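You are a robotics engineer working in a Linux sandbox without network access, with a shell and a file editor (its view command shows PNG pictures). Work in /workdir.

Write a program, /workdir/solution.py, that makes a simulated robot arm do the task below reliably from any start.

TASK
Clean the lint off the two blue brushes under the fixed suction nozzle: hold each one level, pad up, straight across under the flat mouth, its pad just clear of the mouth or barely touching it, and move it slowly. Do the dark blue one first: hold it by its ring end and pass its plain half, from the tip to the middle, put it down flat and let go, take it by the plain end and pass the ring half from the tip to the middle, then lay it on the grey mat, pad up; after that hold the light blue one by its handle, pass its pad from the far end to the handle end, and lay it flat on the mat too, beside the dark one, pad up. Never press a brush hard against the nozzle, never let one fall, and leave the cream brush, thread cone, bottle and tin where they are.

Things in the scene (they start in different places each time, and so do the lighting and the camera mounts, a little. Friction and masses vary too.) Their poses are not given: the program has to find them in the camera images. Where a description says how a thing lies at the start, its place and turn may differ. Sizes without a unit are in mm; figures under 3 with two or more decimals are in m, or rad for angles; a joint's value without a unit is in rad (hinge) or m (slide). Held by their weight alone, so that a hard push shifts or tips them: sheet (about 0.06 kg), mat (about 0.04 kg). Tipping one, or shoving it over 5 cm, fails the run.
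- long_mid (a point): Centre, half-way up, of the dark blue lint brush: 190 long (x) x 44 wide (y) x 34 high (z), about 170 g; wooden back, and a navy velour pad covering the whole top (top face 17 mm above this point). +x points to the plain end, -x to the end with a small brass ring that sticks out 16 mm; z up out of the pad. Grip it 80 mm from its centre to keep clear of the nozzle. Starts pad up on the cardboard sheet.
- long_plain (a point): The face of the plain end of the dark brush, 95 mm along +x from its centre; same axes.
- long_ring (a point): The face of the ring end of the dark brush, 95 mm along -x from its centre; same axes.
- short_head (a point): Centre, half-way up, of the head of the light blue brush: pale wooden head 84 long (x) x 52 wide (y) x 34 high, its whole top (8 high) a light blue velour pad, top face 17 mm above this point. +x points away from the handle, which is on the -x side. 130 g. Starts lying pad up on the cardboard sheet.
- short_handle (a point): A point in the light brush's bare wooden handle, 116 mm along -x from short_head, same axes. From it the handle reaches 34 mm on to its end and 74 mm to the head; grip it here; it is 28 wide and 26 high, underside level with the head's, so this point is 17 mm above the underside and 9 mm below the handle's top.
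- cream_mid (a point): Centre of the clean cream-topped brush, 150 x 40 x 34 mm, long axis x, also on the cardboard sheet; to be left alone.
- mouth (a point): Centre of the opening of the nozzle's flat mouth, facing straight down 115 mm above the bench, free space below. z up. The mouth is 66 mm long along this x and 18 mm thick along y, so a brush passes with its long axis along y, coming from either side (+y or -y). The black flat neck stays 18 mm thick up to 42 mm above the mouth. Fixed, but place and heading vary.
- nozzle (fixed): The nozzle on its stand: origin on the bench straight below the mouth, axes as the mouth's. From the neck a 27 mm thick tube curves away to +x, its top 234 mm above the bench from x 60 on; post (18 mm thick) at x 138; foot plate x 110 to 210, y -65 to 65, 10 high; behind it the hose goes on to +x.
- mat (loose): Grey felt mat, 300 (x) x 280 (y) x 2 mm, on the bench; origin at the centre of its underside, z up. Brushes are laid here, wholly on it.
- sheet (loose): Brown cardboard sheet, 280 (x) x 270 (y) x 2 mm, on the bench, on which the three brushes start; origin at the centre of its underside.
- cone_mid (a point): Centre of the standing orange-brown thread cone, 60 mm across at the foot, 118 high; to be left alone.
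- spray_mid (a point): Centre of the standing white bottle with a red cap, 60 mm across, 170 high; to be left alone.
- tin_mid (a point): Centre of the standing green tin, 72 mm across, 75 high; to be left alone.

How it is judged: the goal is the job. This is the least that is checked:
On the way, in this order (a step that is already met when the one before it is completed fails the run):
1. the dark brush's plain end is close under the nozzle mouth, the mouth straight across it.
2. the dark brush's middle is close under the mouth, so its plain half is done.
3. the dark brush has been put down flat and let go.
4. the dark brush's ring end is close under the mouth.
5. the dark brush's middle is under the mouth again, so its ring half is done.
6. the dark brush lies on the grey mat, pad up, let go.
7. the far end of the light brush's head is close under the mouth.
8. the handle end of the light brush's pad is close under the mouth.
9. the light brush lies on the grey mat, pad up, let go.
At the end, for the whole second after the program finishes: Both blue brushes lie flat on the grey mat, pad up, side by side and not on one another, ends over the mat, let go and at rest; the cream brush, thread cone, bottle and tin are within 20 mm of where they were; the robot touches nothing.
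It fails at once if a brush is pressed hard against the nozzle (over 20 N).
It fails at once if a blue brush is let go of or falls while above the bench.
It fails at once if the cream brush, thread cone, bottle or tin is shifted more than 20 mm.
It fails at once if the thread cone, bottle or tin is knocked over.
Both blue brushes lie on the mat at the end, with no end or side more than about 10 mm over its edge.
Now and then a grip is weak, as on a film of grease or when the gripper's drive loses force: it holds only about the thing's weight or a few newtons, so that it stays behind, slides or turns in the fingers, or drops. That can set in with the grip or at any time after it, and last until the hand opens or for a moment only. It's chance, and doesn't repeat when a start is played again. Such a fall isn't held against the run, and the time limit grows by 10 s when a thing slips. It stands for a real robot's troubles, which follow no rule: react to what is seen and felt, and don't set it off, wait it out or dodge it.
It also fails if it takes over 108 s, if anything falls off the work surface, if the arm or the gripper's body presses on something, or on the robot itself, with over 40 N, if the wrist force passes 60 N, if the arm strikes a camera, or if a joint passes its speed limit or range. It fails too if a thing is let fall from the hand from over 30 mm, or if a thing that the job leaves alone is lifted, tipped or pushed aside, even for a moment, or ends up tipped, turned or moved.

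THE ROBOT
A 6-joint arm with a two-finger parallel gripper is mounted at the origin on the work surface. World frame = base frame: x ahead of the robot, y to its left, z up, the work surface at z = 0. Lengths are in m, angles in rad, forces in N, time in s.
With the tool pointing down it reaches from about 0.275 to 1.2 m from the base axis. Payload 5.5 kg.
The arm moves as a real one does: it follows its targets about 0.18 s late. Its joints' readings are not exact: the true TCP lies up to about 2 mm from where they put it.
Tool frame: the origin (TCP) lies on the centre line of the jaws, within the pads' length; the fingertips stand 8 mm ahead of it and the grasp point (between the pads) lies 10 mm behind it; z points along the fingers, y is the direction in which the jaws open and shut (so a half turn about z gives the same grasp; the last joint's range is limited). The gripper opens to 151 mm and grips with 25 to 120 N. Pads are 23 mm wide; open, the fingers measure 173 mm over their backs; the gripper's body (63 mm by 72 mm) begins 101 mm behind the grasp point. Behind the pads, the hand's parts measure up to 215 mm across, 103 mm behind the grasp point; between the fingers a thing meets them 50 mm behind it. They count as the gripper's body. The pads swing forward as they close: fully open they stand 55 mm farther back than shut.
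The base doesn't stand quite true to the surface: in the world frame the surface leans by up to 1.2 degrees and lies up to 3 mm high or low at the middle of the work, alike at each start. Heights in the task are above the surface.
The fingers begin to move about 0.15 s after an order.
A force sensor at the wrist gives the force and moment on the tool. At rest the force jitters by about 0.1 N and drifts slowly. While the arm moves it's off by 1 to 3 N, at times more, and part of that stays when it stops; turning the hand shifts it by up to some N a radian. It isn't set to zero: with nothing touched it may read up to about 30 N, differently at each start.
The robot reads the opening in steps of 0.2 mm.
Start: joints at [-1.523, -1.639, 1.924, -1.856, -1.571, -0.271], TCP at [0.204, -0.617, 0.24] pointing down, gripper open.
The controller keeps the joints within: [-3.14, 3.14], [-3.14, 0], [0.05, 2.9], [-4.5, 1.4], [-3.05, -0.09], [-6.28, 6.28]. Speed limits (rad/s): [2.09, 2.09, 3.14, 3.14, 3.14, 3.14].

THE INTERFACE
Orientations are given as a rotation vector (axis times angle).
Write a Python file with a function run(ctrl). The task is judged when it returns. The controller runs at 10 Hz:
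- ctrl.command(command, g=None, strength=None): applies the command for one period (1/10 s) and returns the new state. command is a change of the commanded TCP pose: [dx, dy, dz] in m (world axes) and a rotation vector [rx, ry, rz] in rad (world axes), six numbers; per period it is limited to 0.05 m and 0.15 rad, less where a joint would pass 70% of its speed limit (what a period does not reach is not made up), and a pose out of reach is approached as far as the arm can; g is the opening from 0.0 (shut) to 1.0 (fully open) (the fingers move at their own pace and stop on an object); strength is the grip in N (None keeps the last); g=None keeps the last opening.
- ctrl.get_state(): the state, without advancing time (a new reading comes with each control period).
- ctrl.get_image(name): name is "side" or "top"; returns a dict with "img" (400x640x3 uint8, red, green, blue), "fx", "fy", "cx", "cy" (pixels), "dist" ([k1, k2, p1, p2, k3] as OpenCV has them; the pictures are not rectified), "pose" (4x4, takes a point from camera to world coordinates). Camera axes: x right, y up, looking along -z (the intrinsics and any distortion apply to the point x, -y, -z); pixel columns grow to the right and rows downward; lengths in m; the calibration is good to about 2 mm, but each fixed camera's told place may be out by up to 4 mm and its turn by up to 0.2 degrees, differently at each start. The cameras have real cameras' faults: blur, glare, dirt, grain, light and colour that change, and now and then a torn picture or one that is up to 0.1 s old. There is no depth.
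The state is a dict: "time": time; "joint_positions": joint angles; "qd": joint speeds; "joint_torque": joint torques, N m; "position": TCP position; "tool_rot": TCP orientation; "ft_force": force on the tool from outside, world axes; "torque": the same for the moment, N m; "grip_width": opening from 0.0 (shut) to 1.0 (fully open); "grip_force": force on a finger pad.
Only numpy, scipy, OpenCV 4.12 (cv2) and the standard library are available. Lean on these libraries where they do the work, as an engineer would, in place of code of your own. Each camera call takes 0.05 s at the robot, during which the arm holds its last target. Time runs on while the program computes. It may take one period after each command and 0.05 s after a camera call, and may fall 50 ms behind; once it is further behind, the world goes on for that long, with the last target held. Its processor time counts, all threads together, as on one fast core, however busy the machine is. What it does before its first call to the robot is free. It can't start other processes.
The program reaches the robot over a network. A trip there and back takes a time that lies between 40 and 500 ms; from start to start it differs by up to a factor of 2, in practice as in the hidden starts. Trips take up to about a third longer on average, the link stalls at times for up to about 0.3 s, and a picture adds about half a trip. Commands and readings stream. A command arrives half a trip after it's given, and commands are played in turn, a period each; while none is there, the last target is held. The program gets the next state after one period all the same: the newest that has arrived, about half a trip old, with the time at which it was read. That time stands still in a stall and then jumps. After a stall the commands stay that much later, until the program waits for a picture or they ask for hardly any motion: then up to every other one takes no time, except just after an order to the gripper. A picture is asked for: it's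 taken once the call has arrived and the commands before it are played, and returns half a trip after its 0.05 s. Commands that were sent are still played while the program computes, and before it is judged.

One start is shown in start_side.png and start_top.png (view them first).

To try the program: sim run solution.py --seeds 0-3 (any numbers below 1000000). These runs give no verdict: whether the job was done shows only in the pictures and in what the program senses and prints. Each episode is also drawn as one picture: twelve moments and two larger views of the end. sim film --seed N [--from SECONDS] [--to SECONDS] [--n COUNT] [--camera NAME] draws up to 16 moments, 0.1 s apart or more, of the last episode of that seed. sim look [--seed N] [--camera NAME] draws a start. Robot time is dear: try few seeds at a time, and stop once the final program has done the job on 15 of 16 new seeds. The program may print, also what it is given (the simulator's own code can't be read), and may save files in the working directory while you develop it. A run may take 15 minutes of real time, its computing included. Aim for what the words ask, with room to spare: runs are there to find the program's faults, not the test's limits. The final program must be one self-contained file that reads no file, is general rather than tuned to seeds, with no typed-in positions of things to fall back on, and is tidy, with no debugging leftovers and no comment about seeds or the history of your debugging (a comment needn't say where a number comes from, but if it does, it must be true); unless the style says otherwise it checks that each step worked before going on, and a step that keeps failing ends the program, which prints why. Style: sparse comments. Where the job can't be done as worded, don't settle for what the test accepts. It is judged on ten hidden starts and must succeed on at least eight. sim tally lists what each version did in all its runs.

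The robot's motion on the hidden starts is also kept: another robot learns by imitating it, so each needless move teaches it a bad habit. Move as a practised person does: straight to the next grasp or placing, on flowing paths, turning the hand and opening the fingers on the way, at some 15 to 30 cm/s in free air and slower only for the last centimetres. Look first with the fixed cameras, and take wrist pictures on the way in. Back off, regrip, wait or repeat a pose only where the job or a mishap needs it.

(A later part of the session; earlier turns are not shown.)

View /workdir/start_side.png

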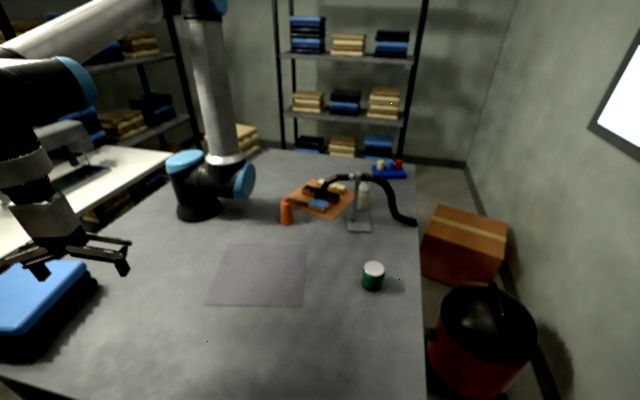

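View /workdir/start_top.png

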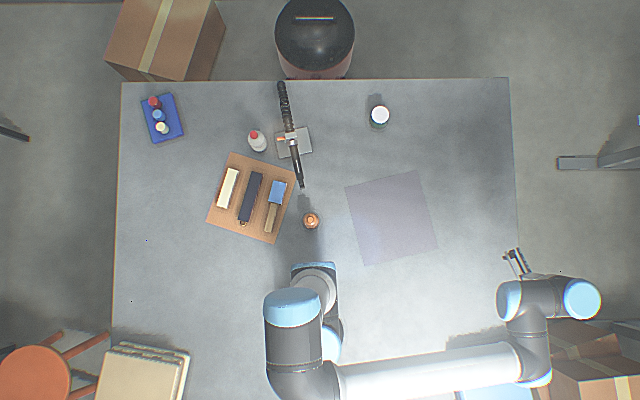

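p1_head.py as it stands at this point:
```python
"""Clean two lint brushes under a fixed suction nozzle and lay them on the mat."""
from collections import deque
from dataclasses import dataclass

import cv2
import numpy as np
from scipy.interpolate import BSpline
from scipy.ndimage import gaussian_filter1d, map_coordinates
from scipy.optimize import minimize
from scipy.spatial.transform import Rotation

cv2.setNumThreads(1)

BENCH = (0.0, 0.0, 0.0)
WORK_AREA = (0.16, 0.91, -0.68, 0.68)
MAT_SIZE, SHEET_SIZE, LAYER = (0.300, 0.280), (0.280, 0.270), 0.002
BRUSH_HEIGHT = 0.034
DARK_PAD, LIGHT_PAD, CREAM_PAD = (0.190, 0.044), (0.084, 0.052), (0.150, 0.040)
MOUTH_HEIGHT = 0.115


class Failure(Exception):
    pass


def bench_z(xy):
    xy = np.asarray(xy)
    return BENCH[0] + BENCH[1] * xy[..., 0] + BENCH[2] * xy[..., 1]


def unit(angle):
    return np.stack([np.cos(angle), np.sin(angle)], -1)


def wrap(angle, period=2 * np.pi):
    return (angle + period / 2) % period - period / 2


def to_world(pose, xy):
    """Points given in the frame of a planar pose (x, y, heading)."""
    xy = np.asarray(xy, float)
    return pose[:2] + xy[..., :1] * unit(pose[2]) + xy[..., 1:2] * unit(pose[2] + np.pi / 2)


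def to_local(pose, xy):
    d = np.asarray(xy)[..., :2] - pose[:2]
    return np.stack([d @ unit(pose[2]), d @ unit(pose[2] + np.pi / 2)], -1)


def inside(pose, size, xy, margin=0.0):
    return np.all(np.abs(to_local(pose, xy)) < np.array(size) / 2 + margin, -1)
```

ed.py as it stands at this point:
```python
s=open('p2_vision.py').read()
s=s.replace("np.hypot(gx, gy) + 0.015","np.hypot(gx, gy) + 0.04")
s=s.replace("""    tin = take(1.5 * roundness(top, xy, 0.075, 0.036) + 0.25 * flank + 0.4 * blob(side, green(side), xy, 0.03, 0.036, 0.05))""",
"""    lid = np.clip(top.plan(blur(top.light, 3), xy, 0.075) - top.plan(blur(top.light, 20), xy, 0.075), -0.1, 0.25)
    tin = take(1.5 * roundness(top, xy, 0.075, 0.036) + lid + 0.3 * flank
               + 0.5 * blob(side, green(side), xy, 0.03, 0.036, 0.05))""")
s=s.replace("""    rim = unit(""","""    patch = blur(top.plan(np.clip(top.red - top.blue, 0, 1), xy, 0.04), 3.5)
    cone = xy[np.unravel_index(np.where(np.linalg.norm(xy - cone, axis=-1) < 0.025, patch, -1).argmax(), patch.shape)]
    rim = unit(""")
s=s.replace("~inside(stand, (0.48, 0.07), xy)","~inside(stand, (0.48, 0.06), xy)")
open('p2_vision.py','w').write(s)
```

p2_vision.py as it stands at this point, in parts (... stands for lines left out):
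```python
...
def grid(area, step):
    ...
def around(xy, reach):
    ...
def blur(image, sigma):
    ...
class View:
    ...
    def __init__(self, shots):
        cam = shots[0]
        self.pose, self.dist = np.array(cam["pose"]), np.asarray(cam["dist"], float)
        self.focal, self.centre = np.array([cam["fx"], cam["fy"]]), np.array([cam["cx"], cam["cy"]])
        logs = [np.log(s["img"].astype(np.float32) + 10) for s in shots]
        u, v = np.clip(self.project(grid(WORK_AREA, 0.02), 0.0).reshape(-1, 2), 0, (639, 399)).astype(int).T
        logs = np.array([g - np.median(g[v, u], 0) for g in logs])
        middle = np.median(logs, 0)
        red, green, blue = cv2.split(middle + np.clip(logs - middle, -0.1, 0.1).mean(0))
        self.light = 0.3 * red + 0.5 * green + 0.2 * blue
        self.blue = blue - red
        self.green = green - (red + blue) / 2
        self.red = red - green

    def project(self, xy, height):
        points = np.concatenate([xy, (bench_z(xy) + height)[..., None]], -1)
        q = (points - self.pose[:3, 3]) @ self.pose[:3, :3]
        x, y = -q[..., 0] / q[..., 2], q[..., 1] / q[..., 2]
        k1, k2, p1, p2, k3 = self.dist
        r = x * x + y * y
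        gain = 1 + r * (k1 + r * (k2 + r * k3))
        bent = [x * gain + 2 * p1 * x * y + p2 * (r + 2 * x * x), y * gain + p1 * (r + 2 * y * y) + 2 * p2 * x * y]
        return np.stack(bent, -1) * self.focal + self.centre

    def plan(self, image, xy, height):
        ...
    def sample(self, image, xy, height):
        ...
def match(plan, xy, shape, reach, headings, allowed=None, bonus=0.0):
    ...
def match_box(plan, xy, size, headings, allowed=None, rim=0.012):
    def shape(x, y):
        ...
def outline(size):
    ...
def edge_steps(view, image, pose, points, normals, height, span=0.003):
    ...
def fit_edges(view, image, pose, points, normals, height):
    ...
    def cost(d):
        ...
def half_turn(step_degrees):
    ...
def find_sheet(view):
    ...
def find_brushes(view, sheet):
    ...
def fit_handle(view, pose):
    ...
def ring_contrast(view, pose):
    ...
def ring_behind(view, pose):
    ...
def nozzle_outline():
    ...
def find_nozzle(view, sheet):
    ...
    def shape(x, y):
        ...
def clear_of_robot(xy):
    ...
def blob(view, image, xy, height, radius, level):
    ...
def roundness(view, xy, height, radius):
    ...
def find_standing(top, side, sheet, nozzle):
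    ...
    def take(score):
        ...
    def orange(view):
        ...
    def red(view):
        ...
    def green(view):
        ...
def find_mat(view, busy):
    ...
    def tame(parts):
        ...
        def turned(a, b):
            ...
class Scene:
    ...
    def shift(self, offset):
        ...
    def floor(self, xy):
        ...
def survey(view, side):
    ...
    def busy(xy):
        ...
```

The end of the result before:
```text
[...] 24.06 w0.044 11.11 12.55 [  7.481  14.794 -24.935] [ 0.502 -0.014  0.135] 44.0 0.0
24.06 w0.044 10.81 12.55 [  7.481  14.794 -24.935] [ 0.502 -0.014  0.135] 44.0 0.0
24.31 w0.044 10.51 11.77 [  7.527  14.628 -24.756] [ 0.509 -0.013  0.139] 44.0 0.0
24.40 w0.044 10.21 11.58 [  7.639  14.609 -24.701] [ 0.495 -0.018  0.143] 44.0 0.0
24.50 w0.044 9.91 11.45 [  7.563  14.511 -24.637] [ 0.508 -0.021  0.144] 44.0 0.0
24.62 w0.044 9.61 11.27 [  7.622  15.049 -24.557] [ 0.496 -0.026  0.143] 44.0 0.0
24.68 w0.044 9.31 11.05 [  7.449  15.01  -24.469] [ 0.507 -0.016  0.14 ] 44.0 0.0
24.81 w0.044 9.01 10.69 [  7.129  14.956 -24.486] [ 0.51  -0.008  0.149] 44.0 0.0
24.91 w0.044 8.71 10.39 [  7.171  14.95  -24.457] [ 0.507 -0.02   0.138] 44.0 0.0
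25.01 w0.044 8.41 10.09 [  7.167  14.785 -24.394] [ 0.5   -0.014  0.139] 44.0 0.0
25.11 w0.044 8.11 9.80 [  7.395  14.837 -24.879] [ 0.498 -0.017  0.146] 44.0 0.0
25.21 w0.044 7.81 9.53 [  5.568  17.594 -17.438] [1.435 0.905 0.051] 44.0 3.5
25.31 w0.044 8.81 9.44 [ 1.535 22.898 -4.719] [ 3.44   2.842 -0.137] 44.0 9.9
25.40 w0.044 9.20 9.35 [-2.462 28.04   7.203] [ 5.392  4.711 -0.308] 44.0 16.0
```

```bash
cd /workdir; cat > ex1_body.py <<'E'
def run(c):
    r=R(c)
    pts=[(.35,-.5),(.75,-.5),(.62,-.03),(.62,.47),(.3,.47),(.3,.15)]
    out=[]
    try:
      for i,p in enumerate(pts):
        r.tag='go'
        hz=.3 if i in(2,3) else .16 if i else .24
        r.go([*r.p[:2],hz],g=0); r.go([*p,hz])
        z=.0127-.0164*(p[1]+.16)-.0047*(p[0]-.36)
        r.go([*p,z+.005],v=.25); r.tag='t%d'%i
        q=r.touch([0,0,-1],.0012,1.5,.012); print(i,q,q[2]-z,r.st['time']); out.append(q)
      r.go([*p,.07])
      A=np.array(out); M=np.c_[np.ones(len(A)),A[:,:2]]; k=np.linalg.lstsq(M,A[:,2],rcond=None)[0]; print(k,M@k-A[:,2])
    finally: r.save('ex1')
E
cat p1_head.py ex_common.py ex1_body.py > ex1.py; sim run ex1.py --seeds 1
```

```text
seed 1: ran (59.52 s)
  peaks (forces smoothed over 0.04 s; joint_speed as a share of its limit): {'wrist_N': 10.16, 'joint_speed': 0.36}
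  printed:
    0 [ 0.34998406 -0.50001494  0.01823309] -8.990838830400666e-05 7.9417
    1 [ 0.75000138 -0.50000991  0.01637351] -6.949147898489133e-05 16.75
    2 [ 0.62004393 -0.03003469  0.00881568] -0.0005303187644957637 27.95
    3 [6.20027106e-01 4.70044864e-01 2.10737936e-05] -0.0011249262064476568 39.75
    4 [0.29996272 0.47000315 0.00156558] -0.0010844182609884056 49.05
    5 [0.29997091 0.14999079 0.00766667] -0.00023133084547257918 57.55
    [ 0.01150072 -0.00519816 -0.01744258] [ 1.69906973e-04 -4.99518593e-05 -1.41634575e-05  5.78556901e-05
      1.77821353e-04 -3.41468699e-04]
seed 1 drawn, picture: /workdir/pics/film_24_1.png
1 run
```

```bash
cd /workdir; cat > ed.py <<'E'
s=open('p1_head.py').read()
s=s.replace("BENCH = (0.0, 0.0, 0.0)\n","""# The bench in the world frame, measured by touch. All poses below are in the bench's frame.
BENCH_ORIGIN = np.array([0.0, 0.0, 0.0036])
BENCH_TILT = Rotation.from_rotvec([-0.0173, 0.0051, 0.0])

""")
a=s.index('def bench_z'); b=s.index('def unit'); s=s[:a]+s[b:]
open('p1_head.py','w').write(s)
s=open('p2_vision.py').read()
s=s.replace("""        self.pose, self.dist = np.array(cam["pose"]), np.asarray(cam["dist"], float)
""","""        pose, self.dist = np.asarray(cam["pose"]), np.asarray(cam["dist"], float)
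        self.axes = BENCH_TILT.inv().as_matrix() @ pose[:3, :3]
        self.place = BENCH_TILT.inv().apply(pose[:3, 3] - BENCH_ORIGIN)
""")
s=s.replace("""        points = np.concatenate([xy, (bench_z(xy) + height)[..., None]], -1)
        q = (points - self.pose[:3, 3]) @ self.pose[:3, :3]
""","""        points = np.concatenate([xy, np.broadcast_to(height, xy.shape[:-1])[..., None]], -1)
        q = (points - self.place) @ self.axes
""")
s=s.replace("+ lid + 0.3","+ 1.5 * lid + 0.3")
open('p2_vision.py','w').write(s)
E
python3 ed.py
cat > p3_plan.py <<'E'
# ---------------------------------------------------------------- planning
# A hand pose is (x, y, height of the TCP, heading of the tool's x axis), with the tool pointing down.

METRIC = np.array([1.0, 1.0, 1.0, 0.22])
UP = np.array([0.0, 0.0, 1.0, 0.0])


@dataclass
class Brush:
    name: str
    pose: np.ndarray
    pad: tuple
    span: tuple
    grip_width: float
    grip_height: float
    weight: float
    balance: float

    def cylinders(self):
        x = np.linspace(self.span[0] + 0.015, self.span[1] - 0.015, 7)
        radius = np.where(x > -self.pad[0] / 2 - 0.01, self.pad[1], self.grip_width) / 2 + 0.002
        return np.c_[to_world(self.pose, np.c_[x, 0 * x]), radius, 0 * x, 0 * x + LAYER + BRUSH_HEIGHT]

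    def on_mat(self, mat, pose, margin):
        corners = [(x, y * self.pad[1] / 2) for x in self.span for y in (-1, 1)]
        return inside(mat, MAT_SIZE, to_world(pose, corners), -margin).all()


@dataclass
class Hold:
    """A grip at a place along a brush; turn is the tool's heading less the brush's."""
    brush: Brush
    at: float
    turn: float

    @property
    def outward(self):
        """Sense along the brush's x axis from the hand to the free end."""
        return -np.sign(self.at)

    def hand(self, pose, lift, near):
        """Hand pose that has the brush at this pose and height, turned least from the heading near."""
        return np.r_[to_world(pose, (self.at, 0)), lift + self.brush.grip_height,
                     near + wrap(pose[2] + self.turn - near)]

    def brush_pose(self, hand):
        heading = hand[3] - self.turn
        return np.append(hand[:2] - self.at * unit(heading), heading)

    def boxes(self):
        b = self.brush
        x = np.sort((np.array([b.span, (-b.pad[0] / 2, b.pad[0] / 2)]) - self.at) * np.cos(self.turn))
        z = -b.grip_height, BRUSH_HEIGHT - b.grip_height
        return np.vstack([hand_boxes(b.grip_width), (*x[0], -0.1, b.grip_width / 2, *z),
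                          (*x[1], -0.1, b.pad[1] / 2, *z)])


def hand_boxes(opening):
    """Boxes (x from, to, |y| from, to, z from, to) round the fingers, their links, the body and the wrist."""
    half = opening / 2
    return np.array([(-0.012, 0.012, half, half + 0.012, -0.007, 0.045),
                     (-0.020, 0.020, -0.1, max(half + 0.032, 0.055), 0.042, 0.115),
                     (-0.038, 0.038, -0.1, 0.045, 0.110, 0.200),
                     (-0.055, 0.055, -0.1, 0.055, 0.200, 0.400)])


def obstacles(scene, brushes):
    """Upright cylinders (x, y, radius, z from, to) round everything on the bench."""
    stand = [(x, 0.011, MOUTH_HEIGHT, 0.157) for x in (-0.024, -0.008, 0.008, 0.024)]
    stand += [(0.008, 0.016, 0.157, 0.205), (0.030, 0.016, 0.180, 0.228)]
    stand += [(x, 0.018, 0.200, 0.236) for x in (0.055, 0.080, 0.105)]
    stand += [(0.138, 0.012, 0.0, 0.2), (0.138, 0.050, 0.2, 0.245), (0.170, 0.080, 0.0, 0.010),
              (0.200, 0.035, 0.18, 0.245), (0.260, 0.045, 0.0, 0.235), (0.330, 0.050, 0.0, 0.100)]
    stand = np.array(stand)
    x = np.linspace(-0.060, 0.060, 5)
    return np.vstack([np.c_[to_world(scene.nozzle, stand[:, :1] * (1, 0)), stand[:, 1:]],
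                      [(*to_world(scene.cream, (d, 0)), 0.023, 0, LAYER + BRUSH_HEIGHT) for d in x],
                      (*scene.cone, 0.030, 0, 0.035), (*scene.cone, 0.027, 0, 0.070), (*scene.cone, 0.024, 0, 0.118),
                      (*scene.bottle, 0.034, 0, 0.172), (*scene.tin, 0.039, 0, 0.076), (0, 0, 0.17, 0, 0.3),
                      *[b.cylinders() for b in brushes]])


def clearances(hands, boxes, cylinders):
    """Distance of each cylinder from the nearest box, for each hand pose."""
    h, c = np.asarray(hands, np.float32)[..., None, :], cylinders.astype(np.float32)
    dx, dy, cos, sin = c[:, 0] - h[..., 0], c[:, 1] - h[..., 1], np.cos(h[..., 3]), np.sin(h[..., 3])
    x, y = dx * cos + dy * sin, abs(dy * cos - dx * sin)
    low, high = c[:, 3] - h[..., 2], c[:, 4] - h[..., 2]
    nearest = np.inf
    for x0, x1, y0, y1, z0, z1 in boxes.tolist():
        level = gap(np.maximum(x0 - x, x - x1), np.maximum(y0 - y, y - y1)) - c[:, 2]
        nearest = np.minimum(nearest, gap(level, np.maximum(z0 - high, low - z1)))
    return nearest


def gap(a, b):
    return np.sqrt(np.maximum(a, 0) ** 2 + np.maximum(b, 0) ** 2) + np.minimum(np.maximum(a, b), 0)


def spline_basis(controls, samples):
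    knots = np.r_[0, 0, 0, np.linspace(0, 1, controls - 2), 1, 1, 1]
    return BSpline(knots, np.eye(controls), 3)(np.linspace(0, 1, samples))


def upward(hand, height=0.045):
    return hand + np.outer([0, 0.4 * height, height], UP)


def plan_path(leave, arrive, boxes, cylinders, lowest=0.055):
    """Short, low, smooth path between two runs of spline control points, and its cost."""
    leave, arrive = np.asarray(leave), np.asarray(arrive)
    a, b = leave[-1], arrive[0]
    basis = spline_basis(len(leave) + 3 + len(arrive), 36)
    fixed = basis[:, :len(leave)] @ leave + basis[:, -len(arrive):] @ arrive
    weights = basis[:, len(leave):-len(arrive)]
    line = a + np.outer([0.22, 0.5, 0.78], b - a)
    line[:, 2] = np.maximum(line[:, 2], lowest)
    near = np.linalg.norm(cylinders[:, None, :2] - (fixed + weights @ line)[:, :2], axis=-1).min(1) < 0.36
    cylinders = cylinders[near] if near.any() else cylinders

    def cost(free):
        free = free.reshape(-1, 3, 4) / METRIC
        path = fixed + weights @ free
        steps = np.diff(path * METRIC, axis=1)
        length = np.linalg.norm(steps, axis=-1) + 1e-6
        bends = (np.diff(steps / length[..., None], axis=1) ** 2).sum(-1)
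        close = np.maximum(0.03 - clearances(path[:, 1:], boxes, cylinders), 0) / 0.03
        strain = np.maximum(0.33 - np.linalg.norm(path[:, 1:, :2], axis=-1), 0) / 0.03
        rate = 1 + 1.5 * path[:, 1:, 2] + 12 * (close ** 3).sum(-1) + 3 * strain ** 2
        return (rate * length).sum(1) + 0.06 * bends.sum(1) + 30 * (np.maximum(lowest - free[..., 2], 0) ** 2).sum(1)

    def cost_and_slope(free):
        values = cost(free + np.vstack([np.zeros(12), 3e-4 * np.eye(12)]))
        return values[0], (values[1:] - values[0]) / 3e-4
    inward = -line[:, :2] / np.linalg.norm(line[:, :2], axis=1, keepdims=True)
    guesses = []
    for shift in (-0.06, 0.0, 0.07, 0.14, 0.21):
        for height in (0.0, 0.17, 0.29):
            for share in ([0.0, 0.1, 0.6], [0.22, 0.5, 0.78], [0.4, 0.9, 1.0]):
                guess = np.c_[line[:, :2] + shift * inward, np.maximum(line[:, 2], height),
                              a[3] + (b[3] - a[3]) * np.array(share)]
                guesses.append((guess * METRIC).ravel())
    guesses = np.array(guesses)
    fits = [minimize(cost_and_slope, guesses[i], jac=True, method="L-BFGS-B", options=dict(maxfun=25, ftol=1e-3))
            for i in np.argsort(cost(guesses))[:2]]
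    best = min(fits, key=lambda fit: fit.fun)
    controls = np.vstack([leave, best.x.reshape(3, 4) / METRIC, arrive])
    return spline_basis(len(controls), 240) @ controls, best.fun


def path_length(path):
    return np.r_[0, np.cumsum(np.linalg.norm(np.diff(path * METRIC, axis=0), axis=1))]


def timed(path, limit, accel=0.6):
    """One pose a period along a path, within the speed limits given for its points."""
    s = path_length(path)
    at = np.linspace(0, s[-1], max(int(s[-1] / 0.001), 8))
    ds = at[1] + 1e-9
    points = np.stack([np.interp(at, s, column) for column in path.T], 1)
    bend = np.linalg.norm(gaussian_filter1d(np.gradient(points * METRIC, ds, axis=0), 2, 0, order=1), axis=1) / ds
    v2 = np.minimum(np.interp(at, s, np.broadcast_to(limit, s.shape)) ** 2, 1.3 * accel / (bend + 1e-6))
    v2[[0, -1]] = 0
    v2 = np.minimum.accumulate(v2 - 2 * accel * at) + 2 * accel * at
    v2 = np.minimum.accumulate((v2 + 2 * accel * at)[::-1])[::-1] - 2 * accel * at
    v = np.sqrt(np.maximum(v2, 1e-10))
    t = np.r_[0, np.cumsum(2 * ds / (v[1:] + v[:-1]))]
    ticks = np.linspace(0, t[-1], int(np.ceil(t[-1] / PERIOD)) + 1)
    poses = np.stack([np.interp(ticks, t, column) for column in points.T], 1)
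    padded = np.pad(poses, ((2, 2), (0, 0)), "edge")
    return (0.2 * padded[:-2] + 0.6 * padded[1:-1] + 0.2 * padded[2:])[1:]


def easing(path, top):
    """Speed limits that are low over the first and last centimetres."""
    s = path_length(path)
    return np.minimum(top, np.minimum(0.04 + 5 * s, 0.025 + 5 * (s[-1] - s)))


E
cat > p4_job.py <<'E'
# ---------------------------------------------------------------- robot

class Arm:
    def __init__(self, ctrl):
        self.ctrl = ctrl
        self.state = ctrl.get_state()
        self.position = np.array(self.state["position"])
        self.rotation = Rotation.from_rotvec(self.state["tool_rot"])
        self.target = self.measured(0.0)

    def measured(self, near):
        x_axis = (BENCH_TILT.inv() * Rotation.from_rotvec(self.state["tool_rot"])).apply([1, 0, 0])
        return np.append(BENCH_TILT.inv().apply(self.state["position"] - BENCH_ORIGIN),
                         near + wrap(np.arctan2(x_axis[1], x_axis[0]) - near))

    @property
    def pose(self):
        return self.measured(self.target[3])

    @property
    def opening(self):
        return self.state["grip_width"] * FULL_OPENING

    def step(self, hand=None, opening=None, strength=None):
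        self.target = self.target if hand is None else np.array(hand)
        position = BENCH_ORIGIN + BENCH_TILT.apply(self.target[:3])
        rotation = BENCH_TILT * Rotation.from_euler("ZX", [self.target[3], np.pi])
        change = np.r_[position - self.position, (rotation * self.rotation.inv()).as_rotvec()]
        self.position, self.rotation = position, rotation
        self.state = self.ctrl.command(change, None if opening is None else opening / FULL_OPENING, strength)

    def follow(self, poses, opening=None, watch=None):
        for hand in poses:
            self.step(hand, opening)
            opening = None
            if watch:
                watch()

    def wait_for(self, done, seconds, watch=None):
        for _ in range(round(seconds / PERIOD)):
            if done():
                return True
            self.step()
            if watch:
                watch()
        return done()

    def near_target(self, tolerance):
        return np.linalg.norm((self.pose - self.target) * METRIC) < tolerance

    def look(self, name="top", count=1):
        return View([self.ctrl.get_image(name) for _ in range(count)])


# ---------------------------------------------------------------- the job

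class Job:
    def __init__(self, ctrl):
        self.arm = Arm(ctrl)
        self.scene = survey(self.arm.look("top", 3), self.arm.look("side"))
        self.dark = Brush("dark", self.scene.dark, DARK_PAD, (-0.111, 0.095), 0.044, 0.0085, 1.67, 0.0)
        self.pale = Brush("light", self.scene.pale, LIGHT_PAD, (-0.150, 0.042), 0.028, 0.0100, 1.28, -0.035)
        self.leave = self.arm.target[None]
        self.calibrated = False

    def obstacles(self, held=None):
        return obstacles(self.scene, [b for b in (self.dark, self.pale) if b is not held])

    def fetch(self, brush, at):
        arm = self.arm
        heading = arm.target[3] + wrap(brush.pose[2] - arm.target[3], np.pi)
        hold = Hold(brush, at, wrap(heading - brush.pose[2]))
        grasp = hold.hand(brush.pose, LAYER, heading)
        opening = brush.grip_width + 0.030
        path, _ = plan_path(self.leave, upward(grasp, 0.06)[::-1], hand_boxes(opening), self.obstacles(), 0.07)
        arm.follow(timed(path, easing(path, 0.29)), opening)
        arm.wait_for(lambda: arm.near_target(0.012), 2)
        arm.step(opening=0.0, strength=GRIP)
        self.leave = upward(arm.target)
        return hold

    def sweep_line(self, hold, side):
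        brush, nozzle = hold.brush, self.scene.nozzle
        heading = nozzle[2] - side * hold.outward * np.pi / 2
        tip = brush.pad[0] / 2
        last = -0.003 if brush is self.dark else -tip - 0.003
        lift = MOUTH_HEIGHT - BRUSH_HEIGHT - PAD_GAP
        along = np.arange(tip + 0.035, last - 1e-6, -0.001)
        drop = 0.010 * np.clip((along - tip - 0.004) / 0.031, 0, 1) ** 2
        return np.array([hold.hand(np.append(to_world(nozzle, (0, side * d)), heading), lift - z, self.arm.target[3])
                         for d, z in zip(along, drop)])

    def sweep(self, hold):
        arm = self.arm
        side = np.sign(to_local(self.scene.nozzle, self.scene.mat)[1])
        line = self.sweep_line(hold, side)
        back = np.r_[side * unit(self.scene.nozzle[2] + np.pi / 2), 0, 0]
        path, _ = plan_path(self.leave, line[0] + np.outer([0.02, 0], back - 0.5 * UP), hold.boxes(), self.obstacles(hold.brush))
        arm.wait_for(lambda: arm.state["grip_force"] > 0.7 * GRIP, 2)
        arm.follow(timed(path, easing(path, 0.25)))
        self.hook(hold, line)
        arm.follow(timed(line, 0.028))
        self.leave = arm.target + np.array([0 * UP, 0.003 * back - 0.012 * UP, 0.03 * back - 0.02 * UP, 0.09 * back - 0.02 * UP])

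    def hook(self, hold, line):
        self.arm.wait_for(lambda: self.arm.near_target(0.002), 2)
        self.arm.look()

    def lay(self, hold, pose):
        arm = self.arm
        goal = hold.hand(pose, LAYER + 0.0005, arm.target[3])
        path, _ = plan_path(self.leave, upward(goal, 0.035)[::-1], hold.boxes(), self.obstacles(hold.brush), 0.045)
        arm.follow(timed(path, easing(path, 0.25)))
        arm.wait_for(lambda: arm.near_target(0.0006), 2)
        opening = hold.brush.grip_width + 0.030
        arm.step(opening=opening)
        arm.wait_for(lambda: arm.opening > opening - 0.015, 2)
        hold.brush.pose[:] = hold.brush_pose(arm.target)
        self.leave = upward(arm.target, 0.055)

    def spot(self, hold, offset, turn=0.0):
        mat = self.scene.mat
        want = hold.brush_pose(self.arm.target)[2] + turn
        heading = want + wrap(mat[2] - want, np.pi / 2)
        radial = unit(heading + np.pi / 2) * np.sign(np.cos(heading + np.pi / 2))
        return np.append(mat[:2] + offset * radial - np.mean(hold.brush.span) * unit(heading), heading)

    def run(self):
        hold = self.fetch(self.dark, -0.080)
        self.sweep(hold)
        self.lay(hold, self.spot(hold, 0, np.pi / 2))
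        hold = self.fetch(self.dark, 0.080)
        self.sweep(hold)
        self.lay(hold, self.spot(hold, -0.045))
        hold = self.fetch(self.pale, -0.116)
        self.sweep(hold)
        self.lay(hold, self.spot(hold, 0.045))
        path = upward(self.arm.target, 0.12)
        self.arm.follow(timed(path, 0.2))
        self.arm.wait_for(lambda: self.arm.near_target(0.002), 2)
        self.arm.look()


def run(ctrl):
    try:
        Job(ctrl).run()
    except Failure as failure:
        print("Stopped:", failure)
E
python3 - <<'E'
s=open('/workdir/p1_head.py').read()
s=s.replace("MOUTH_HEIGHT = 0.115\n","MOUTH_HEIGHT = 0.115\n\nPERIOD, FULL_OPENING = 0.1, 0.151\nGRIP = 100.0\nPAD_GAP = 0.0025\n")
open('/workdir/p1_head.py','w').write(s)
E
cat > harness.py <<'E'

import pickle as _pk, os as _os, time as _tm
_run=run
class _C:
    def __init__(s,c): s.c=c; s.log=[]; s.imgs=[]; st=c.get_state(); s.p=np.array(st['position']); s.g=1; s.st=st; s.tag=''
    def get_state(s): return s.c.get_state()
    def command(s,cmd,g=None,strength=None):
        s.p=s.p+cmd[:3]; s.g=s.g if g is None else g
        st=s.c.command(cmd,g,strength); s.log.append(dict(st,cp=s.p,g=s.g,tag=s.tag)); return st
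    def get_image(s,n):
        im=s.c.get_image(n); s.imgs.append((len(s.log),n,im)); return im
def run(ctrl):
    c=_C(ctrl); f='/workdir/runs/r_%d_%d.pkl'%(_tm.time(),_os.getpid()); print('log',f)
    try: _run(c)
    finally: _pk.dump(dict(log=c.log,imgs=c.imgs),open(f,'wb'))
E
cat > hook1.py <<'E'
def _hook(self,hold,line):
    arm=self.arm; arm.wait_for(lambda: arm.near_target(0.001), 2); arm.look(); arm.look('side'); c=arm.ctrl
    for i in (45,len(line)-3):
        arm.follow(timed(np.array([arm.target,line[i]-.001*UP]),.06)); arm.wait_for(lambda:False,.9)
        t0=np.mean([l['torque'] for l in c.log[-3:]],0); c.tag='touch'
        for k in range(60):
            arm.step(arm.target+.00015*UP)
            if np.linalg.norm(arm.state['torque']-t0)>.05: break
        print(hold.brush.name,i,'gap at nominal %.2f mm'%((arm.pose[2]-line[i][2])*1e3),k,arm.opening,arm.state['grip_force'])
        arm.step(line[i]-.001*UP); arm.wait_for(lambda:False,.5); c.tag=''
    arm.follow(timed(np.array([arm.target,line[0]]),.1))
Job.hook=_hook
E
mkdir -p runs; cat p1_head.py p2_vision.py p3_plan.py p4_job.py hook1.py harness.py > dev.py; sim run dev.py --seeds 7
```

```text
seed 7: ran (100.08 s, 0.7 s of it while the program computed)
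  peaks (forces smoothed over 0.04 s; joint_speed as a share of its limit): {'wrist_N': 25.55, 'joint_speed': 0.37}
  printed:
    log /workdir/runs/r_1799215959_11794.pkl
    dark 45 gap at nominal 4.15 mm 38 0.040229283819628654 103.1737229385908
    dark 131 gap at nominal 3.82 mm 36 0.040229283819628654 103.2732296028189
    dark 45 gap at nominal 4.56 mm 41 0.040229283819628654 103.31243478536635
    dark 131 gap at nominal 4.19 mm 39 0.040229283819628654 103.38433689961676
    light 45 gap at nominal 3.95 mm 36 0.023342917771883288 102.21964134892914
    light 120 gap at nominal 3.77 mm 35 0.023342917771883288 102.21719947527163
seed 7 drawn, picture: /workdir/pics/film_25_7.png
1 run
```

View /workdir/pics/film_25_7.png

```bash
cd /workdir; cat > pl.py <<'E'
import pickle,glob,sys,numpy as np,cv2
from scipy.spatial.transform import Rotation
def ld(f): return pickle.load(open(f,'rb'))
def arr(L,k): return np.array([l[k] for l in L])
def plot(t,rows,fn,W=2000,H=190):
    im=np.full((H*len(rows),W,3),255,'u1'); X=lambda t_:(50+(t_-t[0])/(t[-1]-t[0])*(W-60))
    for i,(name,Y,*lim) in enumerate(rows):
        Y=np.atleast_2d(np.array(Y,float)); lo,hi=lim if lim else (np.nanmin(Y),np.nanmax(Y)+1e-9)
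        for v in np.linspace(lo,hi,5):
            y=int(H*(i+1)-10-(v-lo)/(hi-lo)*(H-20)); cv2.line(im,(50,y),(W,y),(220,)*3); cv2.putText(im,'%.3g'%v,(0,y+4),0,.4,(0,0,0))
        for y,c in zip(Y,[(0,0,255),(0,160,0),(255,0,0),(0,0,0)]):
            cv2.polylines(im,[np.c_[X(t),H*(i+1)-10-(np.clip(np.nan_to_num(y),lo,hi)-lo)/(hi-lo)*(H-20)].astype('i4')],False,c,1,cv2.LINE_AA)
        cv2.putText(im,name,(60,H*i+22),0,.6,(0,0,0))
    for s in np.arange(np.ceil(t[0]),t[-1],5 if t[-1]-t[0]>30 else 1): cv2.putText(im,'|%d'%s,(int(X(s)),im.shape[0]-2),0,.4,(0,0,0))
    cv2.imwrite(fn,im)
if __name__=='__main__':
    f=sys.argv[1] if len(sys.argv)>1 else sorted(glob.glob('runs/*'))[-1]
    L=ld(f)['log']
    if len(sys.argv)>2: L=[l for l in L if float(sys.argv[2])<=l['time']<=float(sys.argv[3])]
    t=arr(L,'time'); R=Rotation.from_rotvec(arr(L,'tool_rot')); F=arr(L,'ft_force'); T=arr(L,'torque'); P=arr(L,'position')
    F=F-F[0];T=T-T[0]; Ft=R.inv().apply(F); Tt=R.inv().apply(T)
    plot(t,[('pos',P.T),('yaw',np.unwrap(np.arctan2(*R.as_matrix()[:,[1,0],0].T))),('w,gf',[arr(L,'grip_width')*151,arr(L,'grip_force')]),('F world',F.T,-4,4),('T world',T.T,-.4,.4),('T tool',Tt.T,-.4,.4),('Ty-hFx',[Tt[:,1]-.11*Ft[:,0]],-.4,.4),('speed',np.linalg.norm(np.gradient(arr(L,'cp'),axis=0),axis=1)*10)],'m1.png')
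E
python3 pl.py
```

View /workdir/m1.png

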